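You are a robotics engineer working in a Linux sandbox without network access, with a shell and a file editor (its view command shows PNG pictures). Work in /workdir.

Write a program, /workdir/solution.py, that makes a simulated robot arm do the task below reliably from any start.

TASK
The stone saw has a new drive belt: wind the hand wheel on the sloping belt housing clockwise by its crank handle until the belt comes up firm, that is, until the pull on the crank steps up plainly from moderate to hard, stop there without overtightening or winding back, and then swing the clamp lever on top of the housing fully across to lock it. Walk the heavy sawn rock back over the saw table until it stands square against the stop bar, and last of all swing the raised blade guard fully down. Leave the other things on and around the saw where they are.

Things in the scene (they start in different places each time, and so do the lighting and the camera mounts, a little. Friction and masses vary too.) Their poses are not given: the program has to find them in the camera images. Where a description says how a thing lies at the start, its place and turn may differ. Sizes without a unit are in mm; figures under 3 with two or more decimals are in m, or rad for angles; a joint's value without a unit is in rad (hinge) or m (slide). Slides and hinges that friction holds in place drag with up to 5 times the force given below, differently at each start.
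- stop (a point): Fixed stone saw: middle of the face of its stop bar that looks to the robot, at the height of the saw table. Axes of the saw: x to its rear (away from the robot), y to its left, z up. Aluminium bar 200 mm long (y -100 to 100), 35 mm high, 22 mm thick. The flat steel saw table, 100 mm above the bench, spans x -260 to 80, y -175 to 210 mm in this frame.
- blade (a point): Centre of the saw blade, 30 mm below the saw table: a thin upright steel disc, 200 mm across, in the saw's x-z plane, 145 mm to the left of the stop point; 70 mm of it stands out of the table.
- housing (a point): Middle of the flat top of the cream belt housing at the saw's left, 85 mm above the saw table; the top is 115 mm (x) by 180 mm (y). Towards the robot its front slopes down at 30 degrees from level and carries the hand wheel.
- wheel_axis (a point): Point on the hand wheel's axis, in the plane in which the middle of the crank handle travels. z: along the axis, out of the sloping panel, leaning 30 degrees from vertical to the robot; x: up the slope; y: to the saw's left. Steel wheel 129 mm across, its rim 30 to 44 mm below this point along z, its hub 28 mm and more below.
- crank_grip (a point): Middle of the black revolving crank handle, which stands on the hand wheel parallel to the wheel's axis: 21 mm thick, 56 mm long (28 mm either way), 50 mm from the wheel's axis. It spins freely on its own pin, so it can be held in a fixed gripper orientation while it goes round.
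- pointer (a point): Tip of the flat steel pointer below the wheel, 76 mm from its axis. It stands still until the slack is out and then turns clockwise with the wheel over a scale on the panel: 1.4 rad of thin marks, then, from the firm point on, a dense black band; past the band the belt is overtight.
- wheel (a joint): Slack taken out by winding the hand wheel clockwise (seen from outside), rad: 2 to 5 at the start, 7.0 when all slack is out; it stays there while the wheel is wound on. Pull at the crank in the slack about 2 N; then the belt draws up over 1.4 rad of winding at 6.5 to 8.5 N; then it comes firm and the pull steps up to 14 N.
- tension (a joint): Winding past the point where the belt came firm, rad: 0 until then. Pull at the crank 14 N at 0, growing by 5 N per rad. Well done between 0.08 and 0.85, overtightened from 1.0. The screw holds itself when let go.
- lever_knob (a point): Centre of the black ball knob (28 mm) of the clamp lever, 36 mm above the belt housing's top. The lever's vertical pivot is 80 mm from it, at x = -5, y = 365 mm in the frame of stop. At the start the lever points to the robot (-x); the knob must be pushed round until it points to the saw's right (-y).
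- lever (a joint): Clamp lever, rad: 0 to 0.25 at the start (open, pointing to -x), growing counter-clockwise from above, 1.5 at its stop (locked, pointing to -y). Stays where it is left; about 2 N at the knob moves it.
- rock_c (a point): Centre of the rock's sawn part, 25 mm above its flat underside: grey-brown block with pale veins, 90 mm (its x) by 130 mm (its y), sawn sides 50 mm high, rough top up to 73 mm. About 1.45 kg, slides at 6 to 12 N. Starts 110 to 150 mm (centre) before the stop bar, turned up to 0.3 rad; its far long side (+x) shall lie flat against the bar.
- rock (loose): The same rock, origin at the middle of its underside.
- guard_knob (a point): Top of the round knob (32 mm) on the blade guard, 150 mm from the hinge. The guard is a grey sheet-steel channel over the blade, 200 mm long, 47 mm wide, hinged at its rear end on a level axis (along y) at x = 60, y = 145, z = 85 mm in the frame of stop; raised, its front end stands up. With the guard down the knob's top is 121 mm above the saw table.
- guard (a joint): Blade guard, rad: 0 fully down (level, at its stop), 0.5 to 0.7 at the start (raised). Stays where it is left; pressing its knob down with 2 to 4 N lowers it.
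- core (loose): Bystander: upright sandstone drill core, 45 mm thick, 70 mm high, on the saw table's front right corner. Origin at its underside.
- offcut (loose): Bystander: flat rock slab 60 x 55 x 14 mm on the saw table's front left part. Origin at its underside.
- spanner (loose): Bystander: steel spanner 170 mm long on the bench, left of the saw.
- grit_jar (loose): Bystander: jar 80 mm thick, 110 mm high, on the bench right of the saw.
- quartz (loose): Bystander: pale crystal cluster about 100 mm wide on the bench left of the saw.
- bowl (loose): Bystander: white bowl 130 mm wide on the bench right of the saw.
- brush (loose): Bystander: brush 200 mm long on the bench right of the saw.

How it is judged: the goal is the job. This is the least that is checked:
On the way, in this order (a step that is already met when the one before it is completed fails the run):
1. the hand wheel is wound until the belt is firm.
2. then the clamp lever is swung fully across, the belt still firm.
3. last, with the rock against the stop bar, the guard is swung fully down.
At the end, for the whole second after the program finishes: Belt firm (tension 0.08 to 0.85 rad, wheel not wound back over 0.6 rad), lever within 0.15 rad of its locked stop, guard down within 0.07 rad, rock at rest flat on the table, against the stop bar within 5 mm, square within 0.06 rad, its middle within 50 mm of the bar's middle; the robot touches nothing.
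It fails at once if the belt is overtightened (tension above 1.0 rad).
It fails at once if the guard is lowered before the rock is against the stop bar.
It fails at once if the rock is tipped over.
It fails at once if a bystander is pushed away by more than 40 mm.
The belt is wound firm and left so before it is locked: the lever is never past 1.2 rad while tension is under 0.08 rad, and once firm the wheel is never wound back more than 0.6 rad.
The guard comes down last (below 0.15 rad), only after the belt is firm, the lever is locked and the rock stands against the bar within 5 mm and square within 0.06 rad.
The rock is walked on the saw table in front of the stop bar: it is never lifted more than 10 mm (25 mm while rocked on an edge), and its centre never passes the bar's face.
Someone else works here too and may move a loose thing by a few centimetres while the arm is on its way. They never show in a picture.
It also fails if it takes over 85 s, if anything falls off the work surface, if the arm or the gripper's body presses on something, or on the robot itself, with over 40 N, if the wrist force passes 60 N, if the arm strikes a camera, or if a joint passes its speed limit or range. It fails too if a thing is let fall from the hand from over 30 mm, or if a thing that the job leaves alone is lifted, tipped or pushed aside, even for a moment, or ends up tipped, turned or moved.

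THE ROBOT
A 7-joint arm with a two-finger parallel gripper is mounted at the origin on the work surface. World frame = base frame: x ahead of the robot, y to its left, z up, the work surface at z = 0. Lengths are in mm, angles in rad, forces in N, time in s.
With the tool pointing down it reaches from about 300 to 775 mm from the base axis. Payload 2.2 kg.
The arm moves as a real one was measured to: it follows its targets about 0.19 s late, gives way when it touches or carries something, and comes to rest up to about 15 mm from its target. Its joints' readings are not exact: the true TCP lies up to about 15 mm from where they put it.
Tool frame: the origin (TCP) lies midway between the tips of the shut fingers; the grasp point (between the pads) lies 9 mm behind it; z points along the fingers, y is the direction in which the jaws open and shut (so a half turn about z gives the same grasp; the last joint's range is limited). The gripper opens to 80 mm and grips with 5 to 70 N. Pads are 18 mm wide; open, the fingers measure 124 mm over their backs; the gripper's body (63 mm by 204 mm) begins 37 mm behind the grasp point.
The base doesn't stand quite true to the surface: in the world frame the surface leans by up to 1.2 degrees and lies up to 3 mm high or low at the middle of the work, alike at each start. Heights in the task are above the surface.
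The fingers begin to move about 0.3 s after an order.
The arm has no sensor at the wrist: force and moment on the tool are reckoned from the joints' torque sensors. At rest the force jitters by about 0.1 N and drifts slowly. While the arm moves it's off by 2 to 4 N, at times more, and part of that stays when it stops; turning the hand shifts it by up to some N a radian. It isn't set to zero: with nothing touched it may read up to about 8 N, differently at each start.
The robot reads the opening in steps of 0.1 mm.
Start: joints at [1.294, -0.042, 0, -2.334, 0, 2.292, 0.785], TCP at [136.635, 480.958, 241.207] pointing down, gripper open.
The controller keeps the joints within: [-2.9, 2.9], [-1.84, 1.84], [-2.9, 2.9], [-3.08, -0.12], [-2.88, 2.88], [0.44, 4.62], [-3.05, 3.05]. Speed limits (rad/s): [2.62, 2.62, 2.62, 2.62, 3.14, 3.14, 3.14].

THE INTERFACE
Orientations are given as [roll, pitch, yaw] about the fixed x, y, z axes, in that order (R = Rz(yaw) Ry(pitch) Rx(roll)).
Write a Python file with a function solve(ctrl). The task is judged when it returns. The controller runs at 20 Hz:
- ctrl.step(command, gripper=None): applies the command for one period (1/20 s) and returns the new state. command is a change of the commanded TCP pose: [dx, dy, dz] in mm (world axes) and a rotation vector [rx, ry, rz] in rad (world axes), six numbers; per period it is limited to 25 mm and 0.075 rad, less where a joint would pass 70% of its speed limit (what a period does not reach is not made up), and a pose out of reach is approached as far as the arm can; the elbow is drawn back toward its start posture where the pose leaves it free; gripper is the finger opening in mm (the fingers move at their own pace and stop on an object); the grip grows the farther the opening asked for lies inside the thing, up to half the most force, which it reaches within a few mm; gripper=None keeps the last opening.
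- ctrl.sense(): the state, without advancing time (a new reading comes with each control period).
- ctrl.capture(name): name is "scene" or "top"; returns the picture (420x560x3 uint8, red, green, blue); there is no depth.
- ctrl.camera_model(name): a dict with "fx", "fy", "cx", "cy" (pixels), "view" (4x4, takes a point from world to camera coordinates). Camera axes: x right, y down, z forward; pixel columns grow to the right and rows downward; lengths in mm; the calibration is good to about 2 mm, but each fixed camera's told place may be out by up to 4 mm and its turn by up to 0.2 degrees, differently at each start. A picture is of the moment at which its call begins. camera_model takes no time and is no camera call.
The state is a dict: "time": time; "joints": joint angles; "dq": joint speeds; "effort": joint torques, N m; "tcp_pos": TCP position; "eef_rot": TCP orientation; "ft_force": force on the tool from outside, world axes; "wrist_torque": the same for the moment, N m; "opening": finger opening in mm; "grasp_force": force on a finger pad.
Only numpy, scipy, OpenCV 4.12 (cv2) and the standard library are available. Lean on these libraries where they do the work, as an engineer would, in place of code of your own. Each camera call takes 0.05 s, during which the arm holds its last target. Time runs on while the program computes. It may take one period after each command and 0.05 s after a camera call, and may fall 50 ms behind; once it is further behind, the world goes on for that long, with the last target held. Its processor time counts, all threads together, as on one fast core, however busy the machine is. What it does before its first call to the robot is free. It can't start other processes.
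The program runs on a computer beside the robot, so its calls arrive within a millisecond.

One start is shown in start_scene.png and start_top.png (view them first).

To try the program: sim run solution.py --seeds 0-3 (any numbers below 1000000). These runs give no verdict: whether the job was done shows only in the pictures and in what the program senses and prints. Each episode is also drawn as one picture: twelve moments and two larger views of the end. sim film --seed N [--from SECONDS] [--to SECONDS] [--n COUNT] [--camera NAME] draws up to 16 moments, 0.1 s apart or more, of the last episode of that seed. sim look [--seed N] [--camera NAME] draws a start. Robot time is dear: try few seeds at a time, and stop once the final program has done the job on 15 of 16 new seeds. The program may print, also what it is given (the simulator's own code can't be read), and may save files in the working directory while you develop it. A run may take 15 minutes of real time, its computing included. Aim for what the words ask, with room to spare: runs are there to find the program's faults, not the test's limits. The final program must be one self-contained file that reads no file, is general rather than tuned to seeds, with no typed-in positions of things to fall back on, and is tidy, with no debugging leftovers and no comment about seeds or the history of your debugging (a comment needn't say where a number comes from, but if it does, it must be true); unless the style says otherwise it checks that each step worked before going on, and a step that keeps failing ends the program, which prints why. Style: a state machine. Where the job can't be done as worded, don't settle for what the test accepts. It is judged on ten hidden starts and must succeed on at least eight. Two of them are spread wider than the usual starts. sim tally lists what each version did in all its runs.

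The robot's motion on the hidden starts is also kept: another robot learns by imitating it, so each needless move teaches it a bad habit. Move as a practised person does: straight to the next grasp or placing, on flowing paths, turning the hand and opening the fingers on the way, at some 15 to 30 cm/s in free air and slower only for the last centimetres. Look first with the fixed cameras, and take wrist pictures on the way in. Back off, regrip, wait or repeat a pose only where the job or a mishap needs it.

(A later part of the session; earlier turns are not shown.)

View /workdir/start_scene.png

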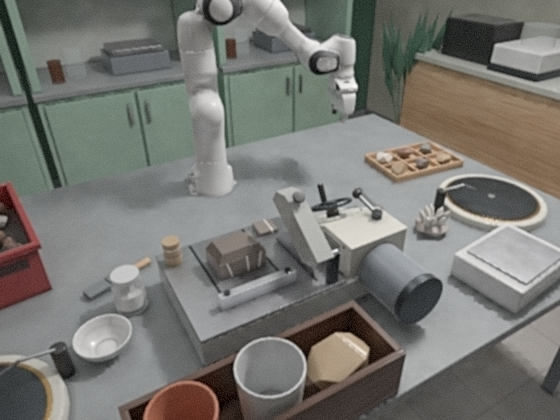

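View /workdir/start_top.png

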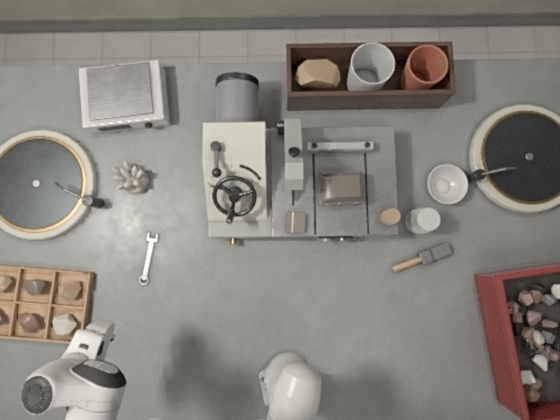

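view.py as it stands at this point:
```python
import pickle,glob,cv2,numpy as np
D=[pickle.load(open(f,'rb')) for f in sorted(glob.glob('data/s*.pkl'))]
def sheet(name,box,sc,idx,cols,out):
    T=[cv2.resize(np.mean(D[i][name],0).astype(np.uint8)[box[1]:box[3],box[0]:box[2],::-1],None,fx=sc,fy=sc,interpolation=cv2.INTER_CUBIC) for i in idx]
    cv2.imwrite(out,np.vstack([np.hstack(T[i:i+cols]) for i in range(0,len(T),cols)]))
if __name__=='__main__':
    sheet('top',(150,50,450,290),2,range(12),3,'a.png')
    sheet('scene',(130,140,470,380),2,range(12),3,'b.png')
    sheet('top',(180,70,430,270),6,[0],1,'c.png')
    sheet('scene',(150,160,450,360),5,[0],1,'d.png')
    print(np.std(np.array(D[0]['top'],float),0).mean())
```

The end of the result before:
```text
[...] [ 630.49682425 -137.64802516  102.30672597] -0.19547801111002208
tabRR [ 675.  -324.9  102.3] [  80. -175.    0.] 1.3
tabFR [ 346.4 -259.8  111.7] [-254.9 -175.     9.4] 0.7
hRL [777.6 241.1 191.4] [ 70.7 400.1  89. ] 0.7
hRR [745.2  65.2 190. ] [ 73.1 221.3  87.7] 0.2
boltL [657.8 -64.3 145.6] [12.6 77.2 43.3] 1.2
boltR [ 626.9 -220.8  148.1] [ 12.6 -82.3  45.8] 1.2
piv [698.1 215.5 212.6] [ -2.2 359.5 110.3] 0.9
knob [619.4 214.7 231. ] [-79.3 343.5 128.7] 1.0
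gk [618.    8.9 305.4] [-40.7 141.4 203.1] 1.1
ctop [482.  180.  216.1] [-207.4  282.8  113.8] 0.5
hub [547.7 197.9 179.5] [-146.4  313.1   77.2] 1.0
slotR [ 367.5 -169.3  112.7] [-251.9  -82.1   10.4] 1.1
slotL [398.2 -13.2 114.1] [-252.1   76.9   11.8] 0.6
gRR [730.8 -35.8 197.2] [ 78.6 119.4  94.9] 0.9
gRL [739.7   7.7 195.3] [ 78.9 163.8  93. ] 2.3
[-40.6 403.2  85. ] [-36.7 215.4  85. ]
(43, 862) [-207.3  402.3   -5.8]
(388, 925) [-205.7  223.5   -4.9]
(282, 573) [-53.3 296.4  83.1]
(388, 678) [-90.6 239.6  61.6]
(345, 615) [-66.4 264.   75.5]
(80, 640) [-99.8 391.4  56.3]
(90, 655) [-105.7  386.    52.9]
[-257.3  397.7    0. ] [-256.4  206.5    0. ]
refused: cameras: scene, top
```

```bash
cd /workdir; cat > cal.py <<'E'
import numpy as np, cv2, pickle
from scipy.spatial.transform import Rotation as Rot
from scipy.optimize import least_squares
from scipy.ndimage import map_coordinates, gaussian_filter1d
from view import D
def proj(cam,P):
    V=cam['view'];c=P@V[:3,:3].T+V[:3,3]
    return c[...,:2]/c[...,2:]*[cam['fx'],cam['fy']]+[cam['cx'],cam['cy']]
G0=dict(hx=72,hy=315,slot=80,bx=11,by=80,bz=40,pz=108,wx=-140,wy=315,wz=72,wr=59,sx=-205,br=72,bd=42,ba0=1.4,ba1=2.4)
c30,s30=np.cos(np.pi/6),.5
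WR=np.array([[c30,0,-s30],[0,1,0],[s30,0,c30]])
def line(a,b,n):
    a,b=np.array(a,float),np.array(b,float);t=np.linspace(.08,.92,n)[:,None]
    return a+t*(b-a),np.tile((b-a)/np.linalg.norm(b-a),(n,1))
def arc(c,r,a0,a1,n):
    a=np.linspace(a0,a1,n);return c+r*np.c_[np.cos(a),np.sin(a),0*a]@WR.T,np.c_[-np.sin(a),np.cos(a),0*a]@WR.T
def model(g):
    x1=g['hx'];x0=x1-115;y0=g['hy']-90;y1=y0+180;zs=85-(x0-g['sx'])*s30/c30
    w=np.array([g['wx'],g['wy'],g['wz']])
    top=[(line((x1,y0,85),(x1,y1,85),14),'e'),(line((x0,y0,85),(x1,y0,85),8),'e'),(line((x0,y1,85),(x1,y1,85),8),'e'),
     (line((x0,y1,85),(g['sx'],y1,zs),10),'e'),(line((x0,y0,85),(g['sx'],y0,zs),10),'e'),(line((g['sx'],y0,zs),(g['sx'],y1,zs),10),'e'),
     (line((80,-175,0),(80,100,0),12),'e'),(line((80,-175,0),(-190,-175,0),12),'e'),(line((-260,-175,0),(-260,-80,0),6),'e'),
     (line((-260,g['slot'],0),(-10,g['slot'],0),18),'r'),(line((-260,-g['slot'],0),(-10,-g['slot'],0),18),'r'),
     (arc(w,g['wr'],0,6.1,36),'r')]
    sc=[top[0],top[1],top[2],top[6],top[7],top[10],(line((-260,-175,0),(-260,-80,0),4),'e')]
    B=np.array([[g['bx'],g['by'],g['bz']],[g['bx'],-g['by'],g['bz']],[-5,365,g['pz']]])
    out={}
    for n,L in(('top',top),('scene',sc)):
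        P=np.vstack([l[0][0] for l in L]);T=np.vstack([l[0][1] for l in L]);K=np.concatenate([[l[1]]*len(l[0][0]) for l in L])
        out[n]=(P,T,K,B)
    return out
def world(p,P): return Rot.from_euler('xyz',p[3:6]).apply(P)+p[:3]
def pp(d,n,p,P): return proj(d[n+'_cam'],world(p,P))+(p[6:8] if n=='top' else p[8:10])
def measure(d,n,p,M,k):
    P,T,K,B=M[n];g=d[n+'_g'];u=pp(d,n,p,P);t=pp(d,n,p,P+T)-u;t/=np.linalg.norm(t,axis=1)[:,None];nn=t[:,::-1]*[1,-1]
    s=np.arange(-k-3,k+3.01,.25);pr=0
    for a in(-1,0,1):
        q=(u+a*t)[:,None]+s[None,:,None]*nn[:,None];pr=pr+map_coordinates(g,[q[...,1],q[...,0]],order=1)/3
    r=np.where((K=='e')[:,None],abs(gaussian_filter1d(pr,2.5,axis=1,order=1))*4,gaussian_filter1d(pr,4,axis=1,order=2)*16)[:,12:-12];s=s[12:-12]
    i=r.argmax(1);ok=(i>0)&(i<len(s)-1)&(r.max(1)>2.5)
    ub=pp(d,n,p,B);o=[]
    for b,sg in zip(ub,(1.6,1.6,3)):
        L=cv2.GaussianBlur(g,(0,0),sg*1.6)-cv2.GaussianBlur(g,(0,0),sg)
        ss=np.arange(-k,k+.01,.2);X,Y=np.meshgrid(b[0]+ss,b[1]+ss);v=map_coordinates(L[int(b[1])-20:int(b[1])+20,int(b[0])-20:int(b[0])+20],[Y-int(b[1])+20,X-int(b[0])+20],order=3);j=v.argmax();o.append((X.flat[j],Y.flat[j]))
    return u+s[i][:,None]*nn,nn,ok,np.array(o)
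def res(d,p,M,ms):
    r=[]
    for n in('top','scene'):
        q,nn,ok,b=ms[n];r+=[((pp(d,n,p,M[n][0])-q)*nn).sum(1)*ok,(pp(d,n,p,M[n][3])-b).ravel()*[1.5,1.5,1.5,1.5,.7,.7]]
    return np.concatenate(r+[p[6:10]*.3,[(p[2]-100)*.05]])
def init(d):
    g=d['top_g'];bh=cv2.morphologyEx(g,cv2.MORPH_BLACKHAT,np.ones((9,9),np.uint8));bh=cv2.GaussianBlur(np.minimum(bh,60),(0,0),1.3)
    P,T,K,B=model(G0)['top'];P=P[K=='r'];best=(0,)
    X,Y=np.meshgrid(np.arange(500,760,5.),np.arange(-250,50,5.));O=np.c_[X.ravel(),Y.ravel(),0*X.ravel()+100]
    for yaw in np.arange(-.4,.4,.02):
        u=proj(d['top_cam'],O[:,None]+Rot.from_euler('z',yaw).apply(P)[None]).round().astype(int);s=bh[u[...,1].clip(0,419),u[...,0].clip(0,559)].mean(1)
        if s.max()>best[0]:best=(s.max(),O[s.argmax()],yaw)
    return np.r_[best[1],0,0,best[2],0,0,0,0]
for d in D:
    for n in('top','scene'): d[n+'_g']=np.mean(d[n],(0,3)).astype(np.float32)
if __name__=='__main__':
    ps=[init(d) for d in D];G=dict(G0);keys=[k for k in G if k not in('br','bd','ba0','ba1')]
    for k in(5,4,3,2,2):
        M=model(G);MS=[{n:measure(d,n,p,M,k) for n in('top','scene')} for d,p in zip(D,ps)]
        def f(x):
            M=model({**G,**dict(zip(keys,x))});return np.concatenate([res(d,x[len(keys)+10*i:][:10],M,ms) for i,(d,ms) in enumerate(zip(D,MS))]+[[.3*((x[keys.index('wz')]-72)*c30-s30*(x[keys.index('wx')]+140))*.1]])
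        r=least_squares(f,np.r_[[G[k] for k in keys],np.ravel(ps)],loss='cauchy',f_scale=.5,x_scale='jac',max_nfev=12)
        G.update(zip(keys,r.x));ps=r.x[len(keys):].reshape(-1,10);print({k:round(float(v),1) for k,v in G.items()},np.median(abs(r.fun)))
    np.set_printoptions(suppress=True,precision=3,linewidth=150);print(ps);pickle.dump((G,ps),open('cal.pk','wb'))
    M=model(G);T=[]
    for i in(0,1,3):
      row=[]
      for n,(x,y) in(('top',(150,70)),('scene',(140,160))):
        d=D[i];im=cv2.resize(d[n][0][y:y+220,x:x+300,::-1],None,fx=3,fy=3,interpolation=cv2.INTER_CUBIC)
        for u in pp(d,n,ps[i],np.vstack([M[n][0],M[n][3]])):cv2.circle(im,tuple(((u-[x,y]+.5)*3-.5).round().astype(int)),1,(0,0,255),-1)
        row.append(im)
      T.append(np.hstack(row))
    cv2.imwrite('a.png',np.vstack(T))
E
time python3 cal.py
```

View /workdir/a.png

```text
{'hx': 71.6, 'hy': 314.9, 'slot': 80.0, 'bx': 12.6, 'by': 80.0, 'bz': 39.7, 'pz': 94.8, 'wx': -141.9, 'wy': 314.7, 'wz': 62.9, 'wr': 58.5, 'sx': -207.0, 'br': 72.0, 'bd': 42.0, 'ba0': 1.4, 'ba1': 2.4} 0.180631947630662
{'hx': 71.4, 'hy': 315.2, 'slot': 80.2, 'bx': 12.2, 'by': 80.1, 'bz': 39.5, 'pz': 92.5, 'wx': -142.3, 'wy': 315.4, 'wz': 59.4, 'wr': 58.5, 'sx': -207.6, 'br': 72.0, 'bd': 42.0, 'ba0': 1.4, 'ba1': 2.4} 0.18369795414740342
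{'hx': 71.2, 'hy': 315.5, 'slot': 80.2, 'bx': 12.1, 'by': 80.2, 'bz': 39.6, 'pz': 92.8, 'wx': -142.4, 'wy': 315.7, 'wz': 58.9, 'wr': 58.5, 'sx': -207.9, 'br': 72.0, 'bd': 42.0, 'ba0': 1.4, 'ba1': 2.4} 0.20335135659865053
{'hx': 71.3, 'hy': 315.5, 'slot': 80.3, 'bx': 12.2, 'by': 80.3, 'bz': 39.8, 'pz': 92.7, 'wx': -142.5, 'wy': 315.4, 'wz': 60.9, 'wr': 58.5, 'sx': -207.7, 'br': 72.0, 'bd': 42.0, 'ba0': 1.4, 'ba1': 2.4} 0.21739825382456793
{'hx': 71.2, 'hy': 315.5, 'slot': 80.3, 'bx': 12.1, 'by': 80.2, 'bz': 39.7, 'pz': 93.1, 'wx': -142.5, 'wy': 315.6, 'wz': 59.6, 'wr': 58.5, 'sx': -207.9, 'br': 72.0, 'bd': 42.0, 'ba0': 1.4, 'ba1': 2.4} 0.2258508532407297
[[ 630.533 -141.66    95.946    0.007    0.027   -0.193   -0.696   -0.755   -0.225   -3.443]
 [ 595.214  -72.705   94.18     0.018    0.03     0.144   -0.891   -0.97    -0.129    0.962]
 [ 644.882  -25.464   94.098    0.009    0.022   -0.087    1.314   -0.644   -1.318   -0.246]
 [ 682.864 -176.011   97.052    0.015    0.025    0.146    2.075   -2.422    0.34     2.853]
 [ 596.101 -107.646   99.035    0.009    0.027   -0.16     1.623   -2.392   -0.02     1.305]
 [ 667.097 -142.162   91.719    0.016    0.028    0.107    0.827   -0.48    -0.571   -2.125]
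 [ 657.337  -73.459   95.637    0.017    0.03     0.116   -2.146   -4.017    5.772    3.068]
 [ 636.274 -175.424   94.823    0.005    0.024   -0.107    1.62    -0.661    0.178   -0.268]
 [ 621.759  -82.938   96.297    0.008    0.029   -0.045   -0.811   -0.383    1.538   -0.468]
 [ 630.189  -66.845   95.336    0.015    0.02     0.111    1.203   -3.425   -0.041   -0.082]
 [ 673.557 -141.496   92.34     0.013    0.029   -0.141    2.562    0.074   -0.947   -0.416]
 [ 615.284 -149.396   95.229    0.007    0.03    -0.185   -0.475   -0.267    0.004   -0.402]]

real	1m0.967s
user	1m12.602s
sys	0m5.204s
```

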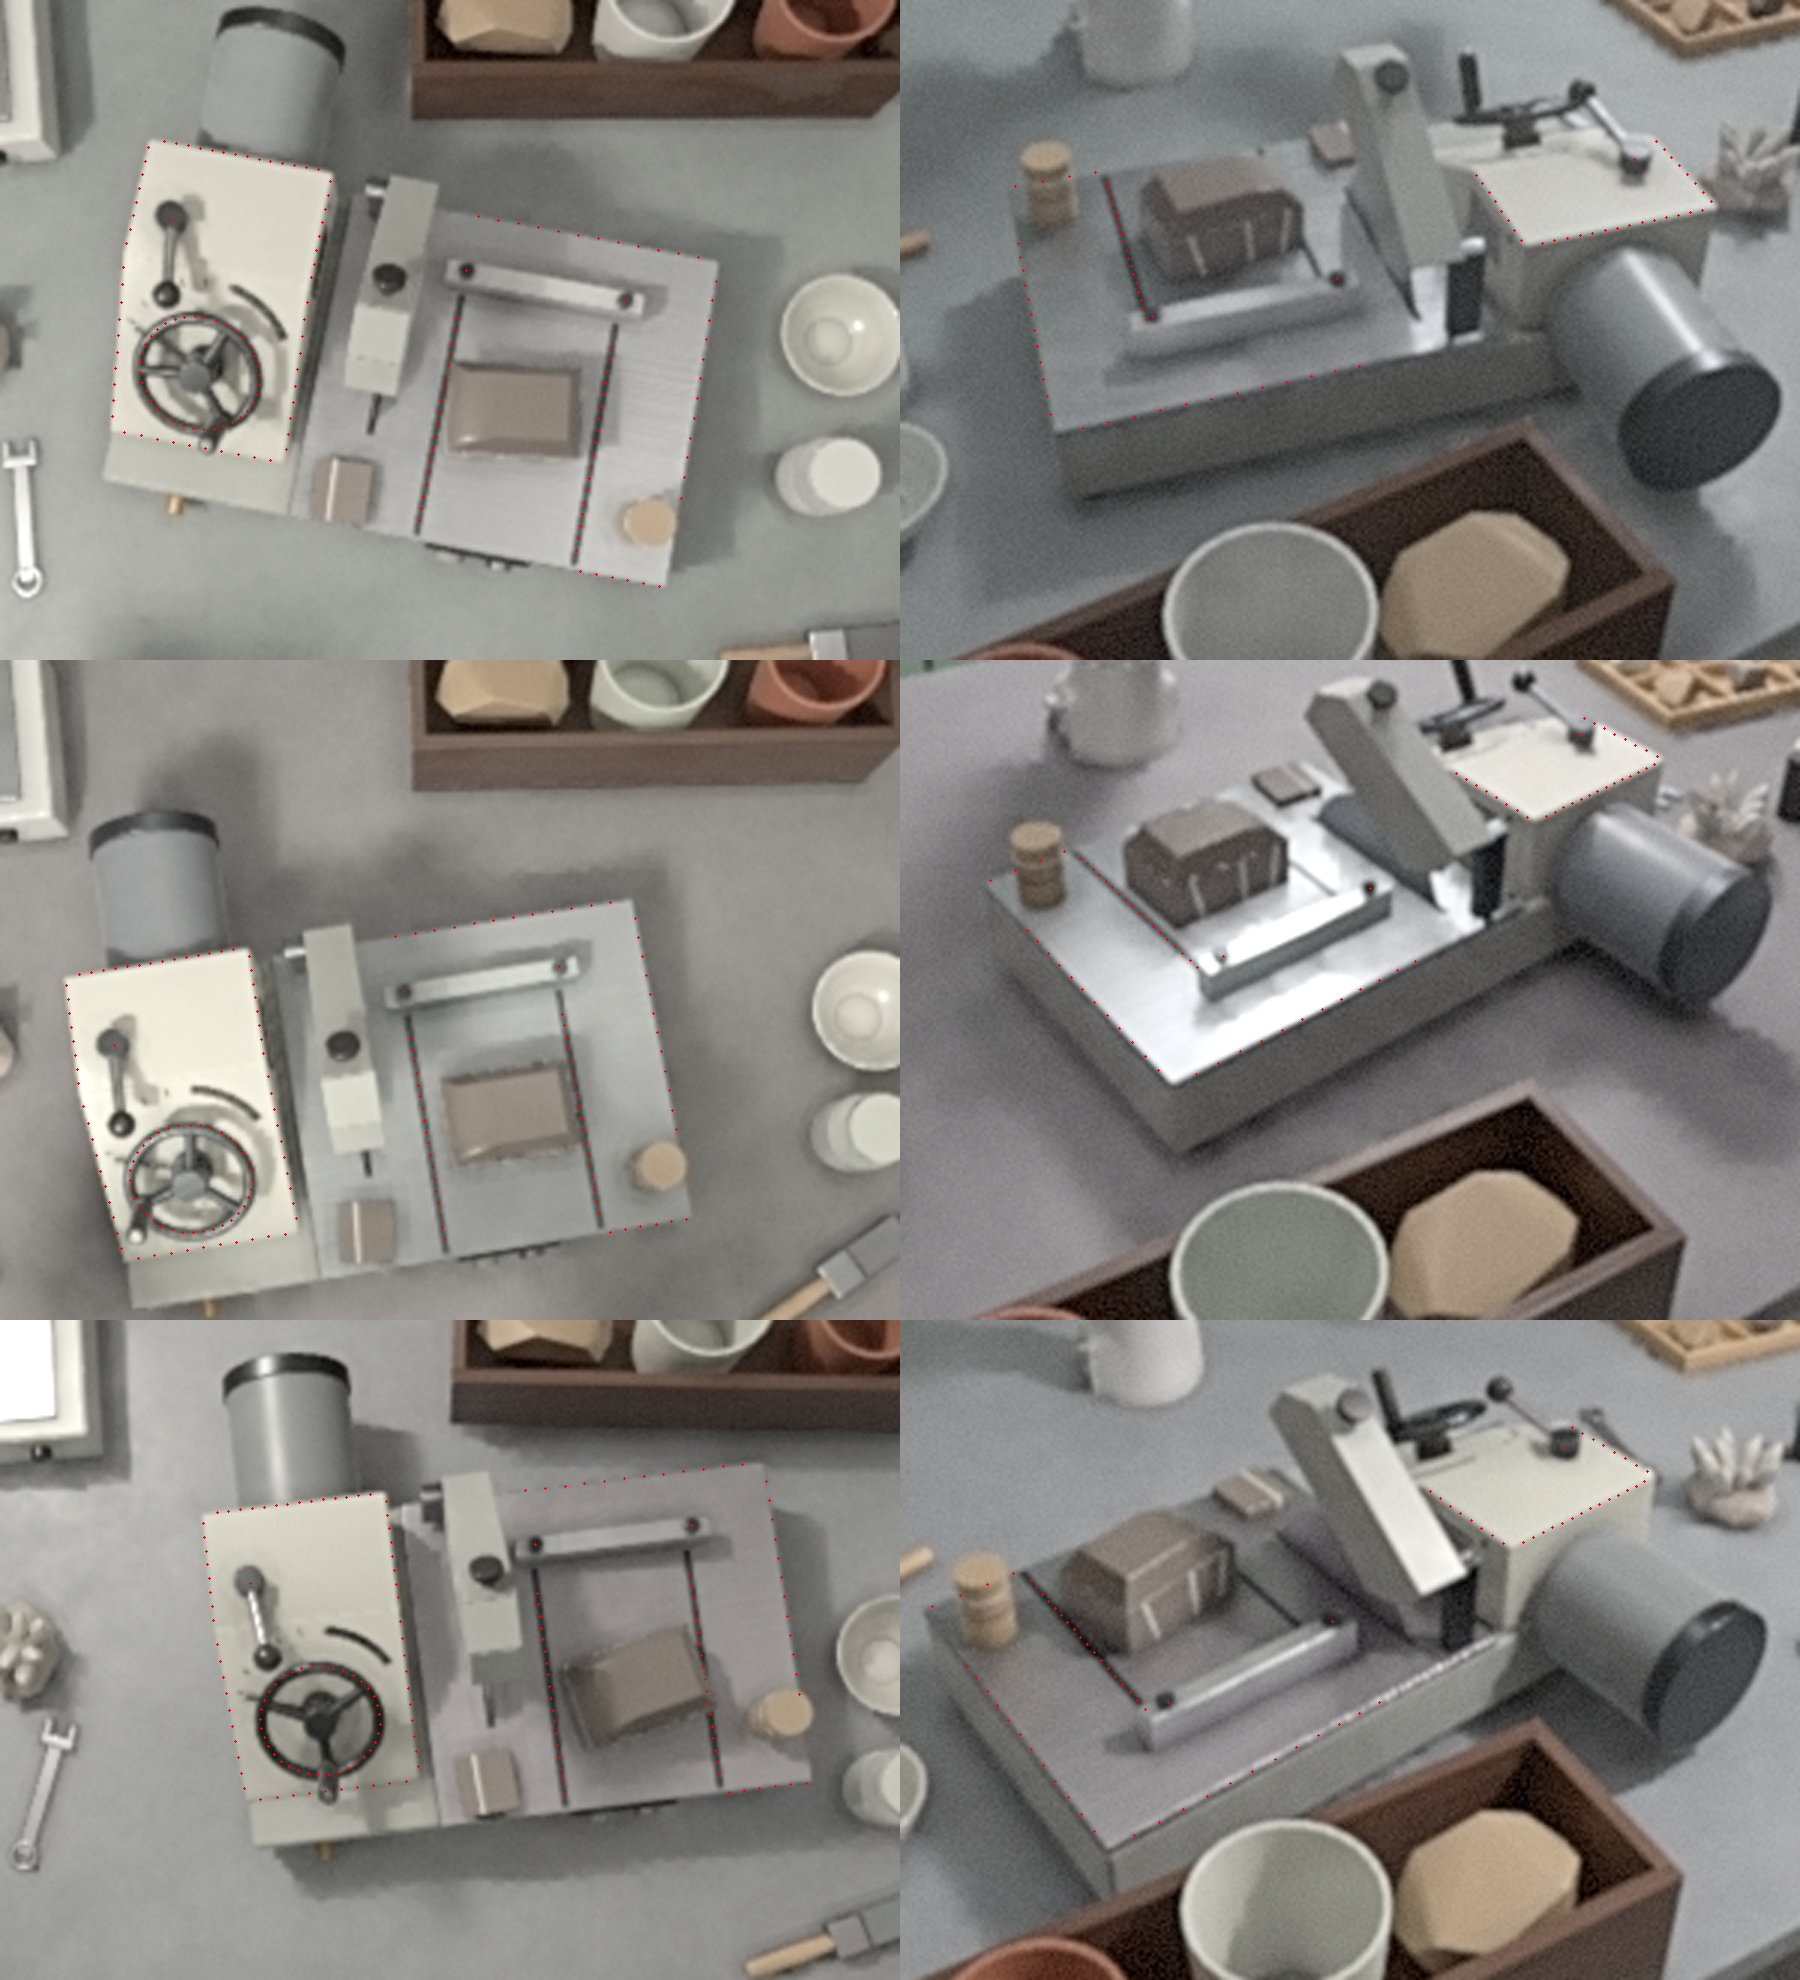

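```bash
cd /workdir; cat > cal2.py <<'E'
import cal
from cal import *
G,ps=pickle.load(open('cal.pk','rb'));G.update(wz=62,kt=0,ks=0,hr=50)
K={}
def pp2(d,n,p,P):
    cam=d[n+'_cam'];V=cam['view'];c=world(p,P)@V[:3,:3].T+V[:3,3];x=c[...,:2]/c[...,2:]
    x=x*(1+K[n]*(x*x).sum(-1,keepdims=True));return x*[cam['fx'],cam['fy']]+[cam['cx'],cam['cy']]+(p[6:8] if n=='top' else p[8:10])
cal.pp=pp2
def mod(g,a):
    K.update(top=g['kt'],scene=g['ks'])
    M=model(g);w=np.array([g['wx'],g['wy'],g['wz']])+37*WR[:,2];h=w+50*(np.cos(a)*WR[:,0]+np.sin(a)*WR[:,1])
    for n in M:
        P,T,Kk,B=M[n];L=[]
        if n=='scene':L=[(line(h-12*WR[:,2],h+24*WR[:,2],8),'r'),(line(w-58*WR[:,2],w-50*WR[:,2],1),'r')][:1]
        else: L=[(line(w-37*WR[:,2]+(h-w)*.4,w-37*WR[:,2]+(h-w)*.6,1),'r')][:0]
        if n=='top':
          for da in (2.094,-2.094):
            v=50*(np.cos(a+da)*WR[:,0]+np.sin(a+da)*WR[:,1]);L.append((line(w-37*WR[:,2]+v*.45,w-37*WR[:,2]+v*.9,4),'r'))
        else:
          L.append((arc(w-37*WR[:,2],g['wr'],-.6,.9,10),'r'))
        M[n]=(np.vstack([P]+[l[0][0] for l in L]),np.vstack([T]+[l[0][1] for l in L]),np.concatenate([Kk]+[[l[1]]*len(l[0][0]) for l in L]),B)
    return M
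def crank(d,p,g):
    w=np.array([g['wx'],g['wy'],g['wz']])+37*WR[:,2];A=np.arange(0,6.28,.02);s=0
    for n in('top','scene'):
        P=w+50*(np.cos(A)[:,None,None]*WR[:,0]+np.sin(A)[:,None,None]*WR[:,1])+np.linspace(-20,22,8)[None,:,None]*WR[:,2]
        u=pp2(d,n,p,P.reshape(-1,3));s=s+map_coordinates(cv2.GaussianBlur(d[n+'_g'],(0,0),1),[u[:,1],u[:,0]],order=1).reshape(len(A),-1).mean(1)
    return A[s.argmin()]
K.update(top=0,scene=0)
ps=np.c_[ps,[crank(d,p,G) for d,p in zip(D,ps)]];print(ps[:,10])
keys=[k for k in G if k not in('br','bd','ba0','ba1','hr')];nk=len(keys)
S=np.zeros((0,nk+132))
for k in(3,2,2):
    MS=[{n:measure(d,n,p,mod(G,p[10]),k) for n in('top','scene')} for d,p in zip(D,ps)]
    def f(x):
        g={**G,**dict(zip(keys,x))};o=[]
        for i,(d,ms) in enumerate(zip(D,MS)):
            p=x[nk+11*i:][:11];o.append(np.r_[res(d,p,mod(g,p[10]),ms),np.repeat(p[6:10]*.15,12)])
        return np.concatenate(o)
    x0=np.r_[[G[k] for k in keys],np.ravel(ps)];m=len(f(x0))//12;S=np.zeros((m*12,len(x0)));S[:,:nk]=1
    for i in range(12):S[m*i:m*i+m,nk+11*i:nk+11*i+11]=1
    from scipy.optimize._numdiff import approx_derivative
    r=least_squares(f,x0,jac=lambda x:approx_derivative(f,x,method='2-point',sparsity=S).toarray(),loss='soft_l1',f_scale=.3,x_scale='jac',max_nfev=15)
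    G.update(zip(keys,r.x));ps=r.x[nk:].reshape(-1,11);print({k:round(float(v),3) for k,v in G.items()},np.median(abs(r.fun)))
np.set_printoptions(suppress=True,precision=3,linewidth=150);print(ps);pickle.dump((G,ps),open('cal2.pk','wb'))
T=[]
for i in range(12):
    d=D[i];M=mod(G,ps[i][10]);row=[]
    for n in('top','scene'):
        x,y=(pp2(d,n,ps[i],np.array([[-130,315,80.]]))[0]-40).astype(int)
        im=cv2.resize(d[n][0][y:y+80,x:x+80,::-1],None,fx=4,fy=4,interpolation=cv2.INTER_CUBIC)
        for u in pp2(d,n,ps[i],np.vstack([M[n][0],M[n][3]])):cv2.circle(im,tuple(((u-[x,y]+.5)*4-.5).round().astype(int)),1,(0,0,255),-1)
        row.append(im)
    T.append(np.hstack(row))
cv2.imwrite('a.png',np.vstack([np.hstack(T[i:i+3]) for i in range(0,12,3)]))
E
time python3 cal2.py
```

View /workdir/a.png

```text
[3.8  1.84 1.74 3.24 2.42 2.66 3.   2.68 1.9  1.94 1.36 1.86]
{'hx': 71.336, 'hy': 315.243, 'slot': 80.157, 'bx': 12.041, 'by': 80.202, 'bz': 39.512, 'pz': 92.138, 'wx': -143.644, 'wy': 314.284, 'wz': 65.844, 'wr': 57.985, 'sx': -207.618, 'br': 72.0, 'bd': 42.0, 'ba0': 1.4, 'ba1': 2.4, 'kt': -0.004, 'ks': -0.009, 'hr': 50.0} 0.18517091789058746
{'hx': 71.254, 'hy': 315.26, 'slot': 80.169, 'bx': 12.044, 'by': 80.281, 'bz': 39.446, 'pz': 92.254, 'wx': -143.68, 'wy': 314.056, 'wz': 65.825, 'wr': 58.059, 'sx': -207.731, 'br': 72.0, 'bd': 42.0, 'ba0': 1.4, 'ba1': 2.4, 'kt': -0.0, 'ks': -0.009, 'hr': 50.0} 0.20306711702588193
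{'hx': 71.283, 'hy': 315.255, 'slot': 80.177, 'bx': 12.053, 'by': 80.204, 'bz': 39.499, 'pz': 92.103, 'wx': -143.654, 'wy': 313.956, 'wz': 65.911, 'wr': 58.076, 'sx': -207.789, 'br': 72.0, 'bd': 42.0, 'ba0': 1.4, 'ba1': 2.4, 'kt': -0.001, 'ks': -0.008, 'hr': 50.0} 0.22526156463796365
[[ 630.943 -141.667   97.97     0.007    0.022   -0.194   -0.721   -0.475   -0.17    -2.767    3.596]
 [ 597.556  -73.048   94.498    0.016    0.028    0.144   -0.974   -0.187   -0.385    0.561    1.871]
 [ 644.476  -27.27    93.972    0.01     0.025   -0.085    0.665   -0.82    -0.802   -0.396    1.777]
 [ 687.116 -176.418   97.797    0.011    0.024    0.147    1.81    -1.019   -0.393    1.946    3.228]
 [ 599.263 -109.052   99.956    0.009    0.025   -0.159    1.077   -1.293   -0.079    0.764    2.435]
 [ 666.648 -143.255   93.386    0.018    0.029    0.106    0.406   -0.55    -0.086   -1.614    2.596]
 [ 668.693  -65.531   95.695    0.012    0.031    0.116    0.303   -0.217    0.91     1.368    2.928]
 [ 636.888 -175.938   96.162    0.006    0.022   -0.107    1.356   -0.386    0.25    -0.015    2.678]
 [ 623.043  -80.408   97.428    0.009    0.03    -0.045    0.009    0.073    0.451   -0.097    1.996]
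 [ 633.956  -68.356   96.688    0.013    0.019    0.111    0.693   -2.117   -0.219   -0.71     1.923]
 [ 673.514 -145.172   93.319    0.012    0.027   -0.141    1.368    0.04     0.381   -0.561    1.455]
 [ 615.992 -149.397   96.347    0.007    0.033   -0.185   -0.509   -0.012   -0.085   -0.252    1.762]]

real	0m28.218s
user	0m53.021s
sys	0m0.507s
```

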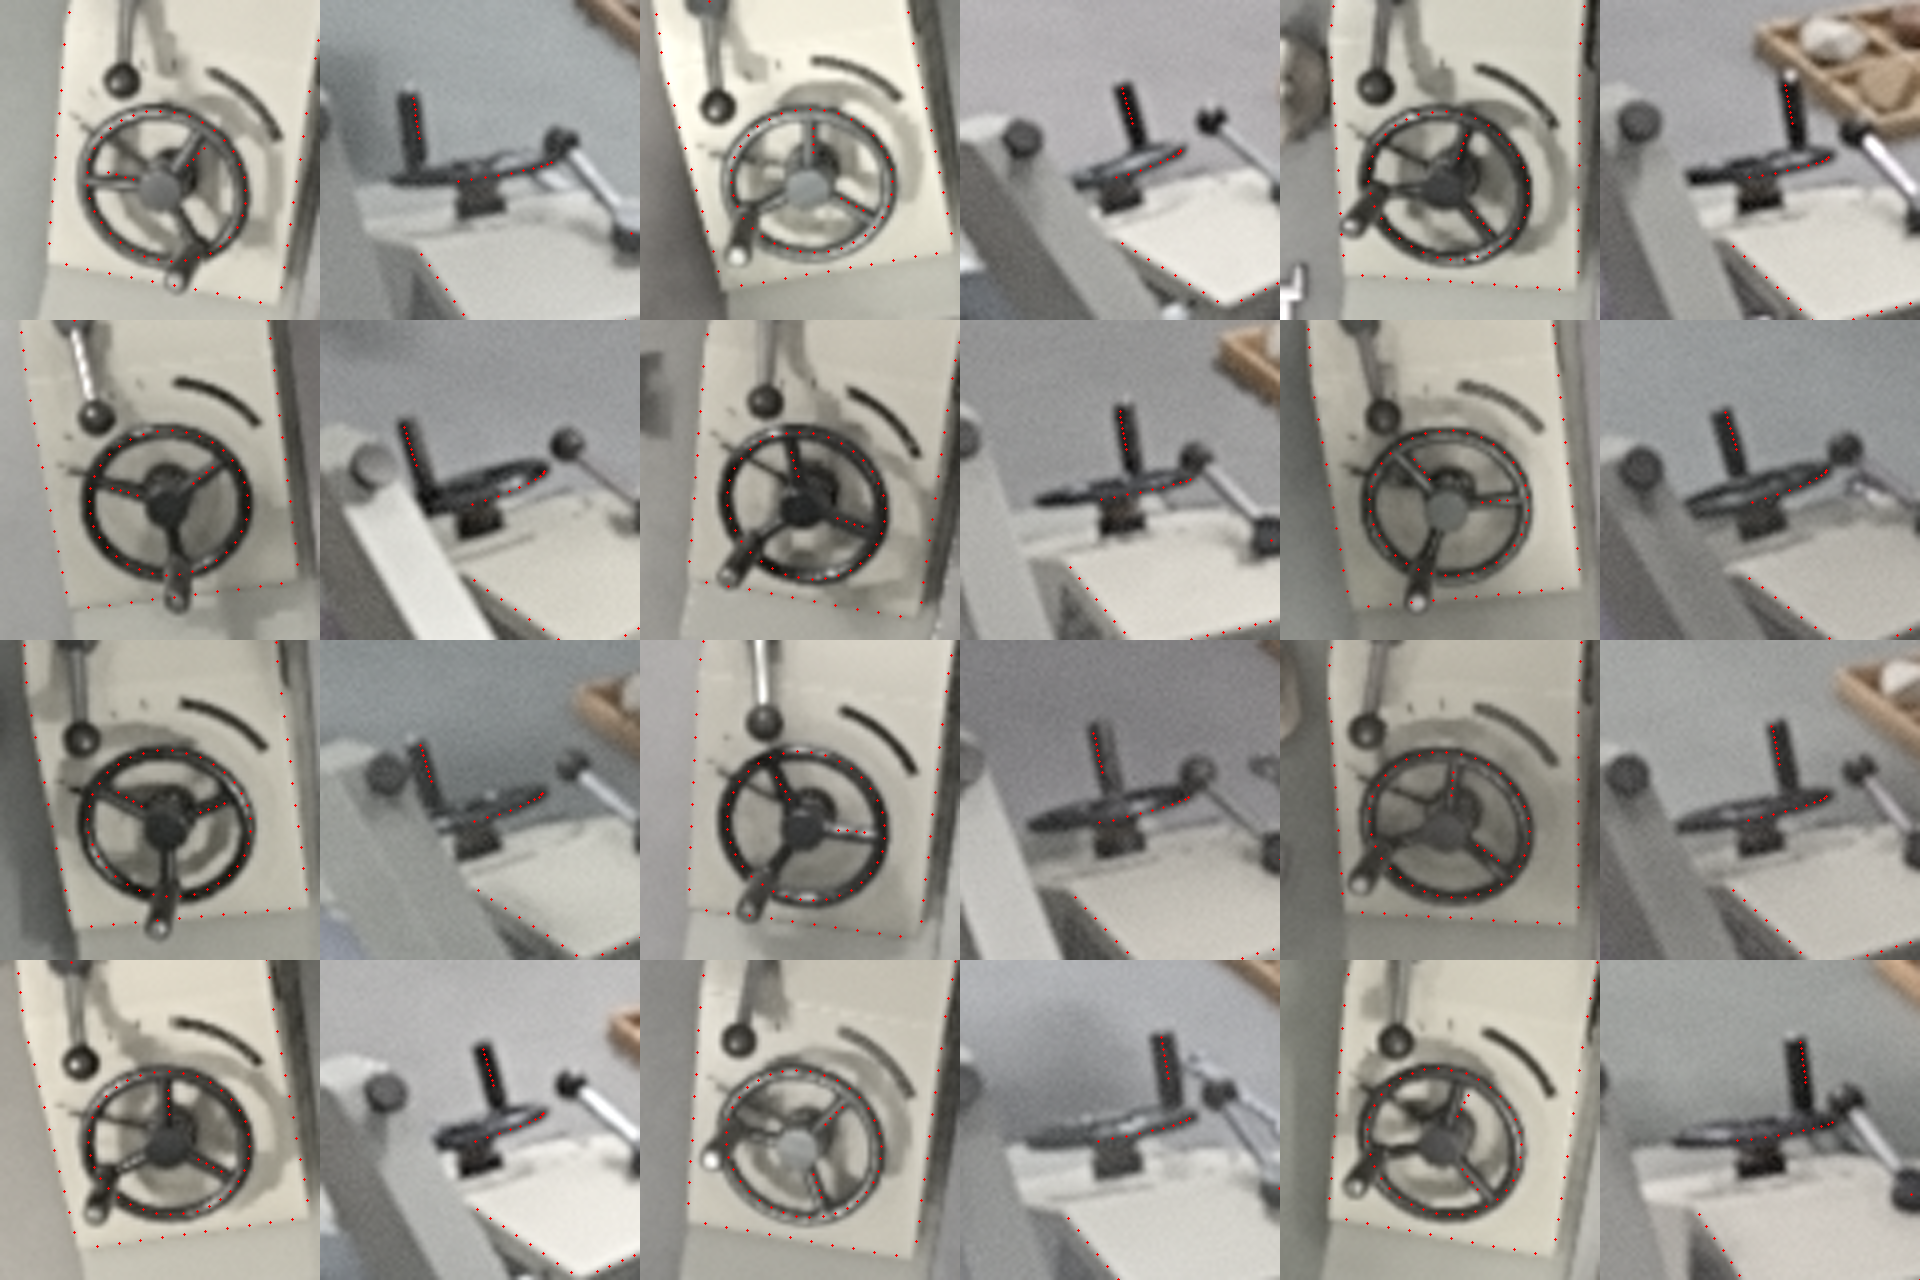

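```bash
cd /workdir; cat > vis.py <<'E'
import cv2
import numpy as np
from scipy.interpolate import CubicSpline
from scipy.ndimage import gaussian_filter1d, map_coordinates
from scipy.optimize import least_squares
from scipy.spatial.transform import Rotation, Slerp

DT = 0.05
CAMERAS = ("top", "scene")
X, Y, Z = np.eye(3)

# The saw, in the frame of its stop point (mm). Sizes are from the task or measured in pictures.
TABLE_HEIGHT = 100.0
WHEEL_AXIS = np.array([-162.0, 315.0, 96.5])
WHEEL_ROT = Rotation.from_euler("y", -np.pi / 6).as_matrix()
CRANK_RADIUS = 50.0
LEVER_PIVOT = np.array([-5.0, 365.0, 121.0])
GUARD_HINGE = np.array([60.0, 145.0, 85.0])


def unit(v):
    return v / np.linalg.norm(v, axis=-1, keepdims=True)


def wrap(angle):
    return (angle + np.pi) % (2 * np.pi) - np.pi


def on_wheel(angle, radius, height=0.0):
    """Saw-frame points from cylinder coordinates about the wheel's axis."""
    a, r, h = np.broadcast_arrays(angle, radius, height)
    return WHEEL_AXIS + np.stack([r * np.cos(a), r * np.sin(a), h], -1) @ WHEEL_ROT.T


def sample(image, uv):
    return map_coordinates(image, [uv[..., 1], uv[..., 0]], order=1, mode="nearest")


def grey(picture):
    return picture.astype(np.float32).mean(2)


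def project(camera, points):
    c = points @ camera["view"][:3, :3].T + camera["view"][:3, 3]
    return c[..., :2] / c[..., 2:] * [camera["fx"], camera["fy"]] + [camera["cx"], camera["cy"]]


def segment(a, b, count):
    """Points along a straight edge, each with the edge's direction."""
    a, b = np.array(a, float), np.array(b, float)
    points = a + np.linspace(0.08, 0.92, count)[:, None] * (b - a)
    return np.hstack([points, np.tile(unit(b - a), (count, 1))])


def saw_features():
    """Per camera: the saw's brightness edges and its thin dark lines."""
    housing = [segment((71, 225, 85), (71, 405, 85), 14), segment((-44, 225, 85), (71, 225, 85), 8),
               segment((-44, 405, 85), (71, 405, 85), 8)]
    panel = [segment((-44, 405, 85), (-208, 405, -9.6), 10), segment((-44, 225, 85), (-208, 225, -9.6), 10),
             segment((-208, 225, -9.6), (-208, 405, -9.6), 10)]
    table = [segment((80, -175, 0), (80, 100, 0), 12), segment((80, -175, 0), (-190, -175, 0), 12),
             segment((-260, -175, 0), (-260, -80, 0), 5)]
    slots = [segment((-260, y, 0), (-10, y, 0), 18) for y in (-80, 80)]
    a = np.linspace(0, 2 * np.pi, 36, endpoint=False)
    rim = np.hstack([on_wheel(a, 58, -37), on_wheel(a + np.pi / 2, 1) - WHEEL_AXIS])
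    return {"top": (np.vstack(housing + panel + table), np.vstack(slots + [rim])),
            "scene": (np.vstack(housing + table), slots[0])}


def find_edges(image, to_pixels, features, reach, dark_line=False):
    """Searches across each feature for its edge or line: pixels, normals and which were found."""
    uv = to_pixels(features[:, :3])
    along = unit(to_pixels(features[:, :3] + features[:, 3:]) - uv)
    normal = along[:, ::-1] * [1, -1]
    s = np.arange(-reach - 3, reach + 3.01, 0.25)
    profile = sum(sample(image, (uv + k * along)[:, None] + s[:, None] * normal[:, None]) for k in (-1, 0, 1)) / 3
    if dark_line:
        response = 16 * gaussian_filter1d(profile, 4, axis=1, order=2)
    else:
        response = 4 * abs(gaussian_filter1d(profile, 2.5, axis=1, order=1))
    response, s = response[:, 12:-12], s[12:-12]
    best = response.argmax(1)
    found = (best > 0) & (best < len(s) - 1) & (response.max(1) > 2.5)
    return uv + s[best, None] * normal, normal, found


class Saw:
    """The saw's pose, and a small shift of each picture that takes up the camera's mounting error."""

    def __init__(self, cameras, pictures):
        self.cameras = cameras
        images = {name: grey(pictures[name]) for name in CAMERAS}
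        self.set(self.search(images["top"]))
        self.quality = self.refine(images)

    def set(self, params):
        self.params = params
        self.origin = params[:3]
        self.rot = Rotation.from_euler("xyz", params[3:6]).as_matrix()
        self.shift = {"top": params[6:8], "scene": params[8:10]}

    def to_world(self, points):
        return points @ self.rot.T + self.origin

    def from_world(self, points):
        return (points - self.origin) @ self.rot

    def pixels(self, name, points):
        return project(self.cameras[name], self.to_world(points)) + self.shift[name]

    def search(self, image):
        """Coarse pose: matches the table slots and the wheel's rim all over the top picture."""
        camera = self.cameras["top"]
        dark = np.minimum(cv2.morphologyEx(image, cv2.MORPH_BLACKHAT, np.ones((9, 9), np.uint8)), 50)
        dark = cv2.GaussianBlur(dark, (0, 0), 1.3) - cv2.GaussianBlur(dark, (0, 0), 5)
        lines = saw_features()["top"][1][::2, :3]

        def best_of(xs, ys, yaws):
            origins = np.stack(np.meshgrid(xs, ys, [TABLE_HEIGHT]), -1).reshape(-1, 3)
            centres, results = project(camera, origins), []
            middle = origins.mean(0)
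            for yaw in yaws:
                shape = project(camera, middle + Rotation.from_euler("z", yaw).apply(lines)) - project(camera, middle)
                uv = (centres[:, None] + shape + 0.5).astype(int)
                score = dark[uv[..., 1].clip(0, 419), uv[..., 0].clip(0, 559)].mean(1)
                results.append((score.max(), *origins[score.argmax(), :2], yaw))
            return max(results)

        _, x, y, yaw = best_of(np.arange(450, 820, 6.0), np.arange(-330, 120, 6.0), np.arange(-0.5, 0.5, 0.025))
        near = np.arange(-16, 17, 2.0)
        _, x, y, yaw = best_of(x + near, y + near, yaw + np.arange(-0.05, 0.05, 0.008))
        return np.array([x, y, TABLE_HEIGHT, 0, 0, yaw, 0, 0, 0, 0])

    def refine(self, images):
        """Fits the model to both pictures; returns the share of features that agree with it."""
        features = saw_features()
        for reach in (5, 4, 2.5, 2):
            matches = [(name, group[:, :3], *find_edges(images[name], lambda p: self.pixels(name, p), group, reach, k))
                       for name in CAMERAS for k, group in enumerate(features[name])]

            def residuals(params):
                self.set(params)
                misses = [((self.pixels(name, points) - uv) * normal).sum(1)[found]
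                          for name, points, uv, normal, found in matches]
                priors = np.r_[params[6:] * 0.15, params[3:5] * 8, (params[2] - TABLE_HEIGHT) * 0.02]
                return np.concatenate(misses + [np.repeat(priors, 10)])

            fit = least_squares(residuals, self.params, loss="soft_l1", f_scale=0.3, x_scale="jac", max_nfev=6)
            self.set(fit.x)
        return np.sum(abs(fit.fun[:-70]) < 0.8) / sum(len(m[1]) for m in matches)

    def darkest(self, pictures, candidates):
        """Index of the candidate (a set of saw-frame points) that looks darkest in the pictures."""
        scores = sum(sample(cv2.GaussianBlur(grey(picture), (0, 0), 1.0), self.pixels(name, candidates)).mean(1)
                     for name, picture in pictures.items())
        return scores.argmin()

    def crank_angle(self, pictures):
        """Crank's angle about the wheel's axis, counter-clockwise from up the slope."""
        a = np.arange(0, 2 * np.pi, 0.015)[:, None]
        handle = on_wheel(a, CRANK_RADIUS, np.linspace(-20, 20, 9))
        spokes = np.hstack([on_wheel(a + k * 2 * np.pi / 3, np.linspace(22, 45, 4), -37) for k in range(3)])
        images = {name: cv2.GaussianBlur(grey(pictures[name]), (0, 0), 1.0) for name in CAMERAS}
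        side = cv2.GaussianBlur(images["scene"], (0, 0), 1.5)
        score = (sample(images["top"], self.pixels("top", handle)).mean(1)
                 + sample(images["top"], self.pixels("top", spokes)).mean(1)
                 + sample(side, self.pixels("scene", handle)).mean(1))
        return a[score.argmin(), 0]
E
cat > t1.py <<'E'
from vis import *
from view import D
import time,pickle
G,ps=pickle.load(open('cal2.pk','rb'))
np.set_printoptions(suppress=True,precision=3,linewidth=150)
for d,p in zip(D,ps):
    t=time.time();pic={n:d[n][0] for n in CAMERAS};s=Saw({n:d[n+'_cam'] for n in CAMERAS},pic);a=s.crank_angle(pic)
    print(s.params,round(s.quality,2),round(a,2),p[10].round(2),round(time.time()-t,2))
E
OMP_NUM_THREADS=1 python3 t1.py
cat > e1_body.py <<'E'

import pickle,time
class Arm:
    def __init__(s,c):
        s.c=c;s.st=c.sense();s.p=s.st['tcp_pos'].copy();s.R=Rotation.from_euler('xyz',s.st['eef_rot']);s.log=[];s.pics=[]
    def step(s,p,R=None,g=None):
        R=s.R if R is None else R
        s.st=s.c.step(np.r_[p-s.p,(R*s.R.inv()).as_rotvec()],g);s.p=p;s.R=R;s.log.append(dict(s.st,cp=p,cR=R.as_matrix()))
    def move(s,p,R,T,g=None):
        p0=s.p;sl=Slerp([0,1],Rotation.concatenate([s.R,R]));n=int(T/DT)
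        for i in range(1,n+1):
            u=i/n;u=u*u*(3-2*u);s.step(p0+u*(p-p0),sl(u),g)
    def hold(s,T,g=None):
        for i in range(int(T/DT)):s.step(s.p,None,g)
    def snap(s,tag):
        s.pics.append(dict(tag=tag,st=s.c.sense(),top=s.c.capture('top'),scene=s.c.capture('scene')))
def solve(ctrl):
    cams={n:ctrl.camera_model(n) for n in CAMERAS};A=Arm(ctrl);A.snap('start');pic=A.pics[0];saw=Saw(cams,pic);a=saw.crank_angle(pic)
    print(ctrl.sense()['time'])
    W=saw.rot@WHEEL_ROT;Rw=Rotation.from_matrix(np.c_[W[:,1],W[:,0],-W[:,2]]);Rd=Rotation.from_matrix(np.c_[saw.rot[:,1],saw.rot[:,0],-saw.rot[:,2]])
    A.move(saw.to_world(on_wheel(a,50,75)),Rw,2.0,60);A.hold(1);A.snap('hover')
    for i in range(80):
        A.step(saw.to_world(on_wheel(a-(i+1)*.08,50,75)))
    A.hold(.7);A.snap('hover2')
    A.move(saw.to_world(np.array([-60,365,200.])),Rd,1.2,0);A.hold(.8);A.snap('lever')
    A.move(saw.to_world(np.array([-260,200,230.])),Rd,1.2,0)
    Rr=Rotation.from_matrix(np.c_[saw.rot[:,0],-saw.rot[:,1],-saw.rot[:,2]])
    A.move(saw.to_world(np.array([-230,0,110.])),Rr,1.7,60);A.hold(.8);A.snap('rock')
    pickle.dump(dict(cams=cams,log=A.log,pics=A.pics,params=saw.params,a=a),open('data/e1_%d.pk'%int(saw.origin[0]),'wb'))
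E
cat vis.py e1_body.py > e1.py; sim run e1.py --seeds 0-2; ls data pics
```

```text
[ 631.551 -140.714   97.353    0.007    0.023   -0.194   -0.393   -0.405   -0.594   -3.044] 0.94 3.75 3.6 0.4
[598.252 -73.002  95.319   0.016   0.028   0.143  -0.966   0.021  -0.447   0.631] 0.91 1.84 1.87 0.35
[646.814 -28.79   95.034   0.008   0.021  -0.086   0.19   -0.081  -0.599  -0.733] 0.89 1.72 1.78 0.36
[ 688.207 -177.893   98.544    0.011    0.022    0.146    1.318   -0.638    0.25     1.734] 0.87 3.22 3.23 0.4
[ 601.011 -110.479  101.294    0.007    0.023   -0.16     0.627   -0.693    0.23     0.697] 0.88 2.42 2.44 0.48
[ 667.416 -142.488   93.423    0.016    0.029    0.106    0.615   -0.32    -0.586   -1.755] 0.89 2.64 2.6 0.5
[668.175 -66.123  97.645   0.011   0.023   0.114   0.154  -0.309   1.459   2.139] 0.89 2.98 2.93 0.48
[ 637.79  -176.652   97.099    0.005    0.023   -0.106    1.083   -0.012    0.498   -0.047] 0.87 2.64 2.68 0.52
[623.427 -81.284  97.415   0.009   0.03   -0.045  -0.271   0.157   0.648  -0.307] 0.95 1.9 2.0 0.5
[635.232 -68.565  97.106   0.011   0.015   0.11    0.665  -1.753  -0.185  -0.84 ] 0.9 1.93 1.92 0.53
[ 674.171 -144.3     93.87     0.013    0.029   -0.142    1.603    0.297   -0.009   -0.506] 0.89 1.41 1.46 0.47
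[ 615.977 -149.277   96.558    0.007    0.031   -0.185   -0.493   -0.022   -0.151   -0.158] 0.92 1.89 1.76 0.39
seed 0: ran (15.22 s, 0.17 s of it while the program computed)
  peaks (forces smoothed over 0.04 s; joint_speed as a share of its limit): {'wrist_N': 1.44, 'joint_speed': 0.55}
  printed:
    0.275
seed 1: ran (15.17 s, 0.12 s of it while the program computed)
  peaks (forces smoothed over 0.04 s; joint_speed as a share of its limit): {'wrist_N': 1.32, 'joint_speed': 0.4}
  printed:
    0.2167
seed 2: ran (15.22 s, 0.17 s of it while the program computed)
  peaks (forces smoothed over 0.04 s; joint_speed as a share of its limit): {'wrist_N': 1.32, 'joint_speed': 0.44}
  printed:
    0.275
seed 0 drawn, picture: /workdir/pics/film_15_0.png
seed 1 drawn, picture: /workdir/pics/film_15_1.png
seed 2 drawn, picture: /workdir/pics/film_15_2.png
3 run
data:
e1_598.pk
e1_601.pk
e1_632.pk
s1799216120624539131.pkl
s1799216120662320948.pkl
s1799216150689715979.pkl
s1799216150949408873.pkl
s1799216151055690777.pkl
s1799216151832198970.pkl
s1799216167633893838.pkl
s1799216167688781615.pkl
s1799216167971726188.pkl
s1799216168952799340.pkl
s1799216180396464188.pkl
s1799216180408108777.pkl

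pics:
film_15_0.png
film_15_1.png
film_15_2.png
```

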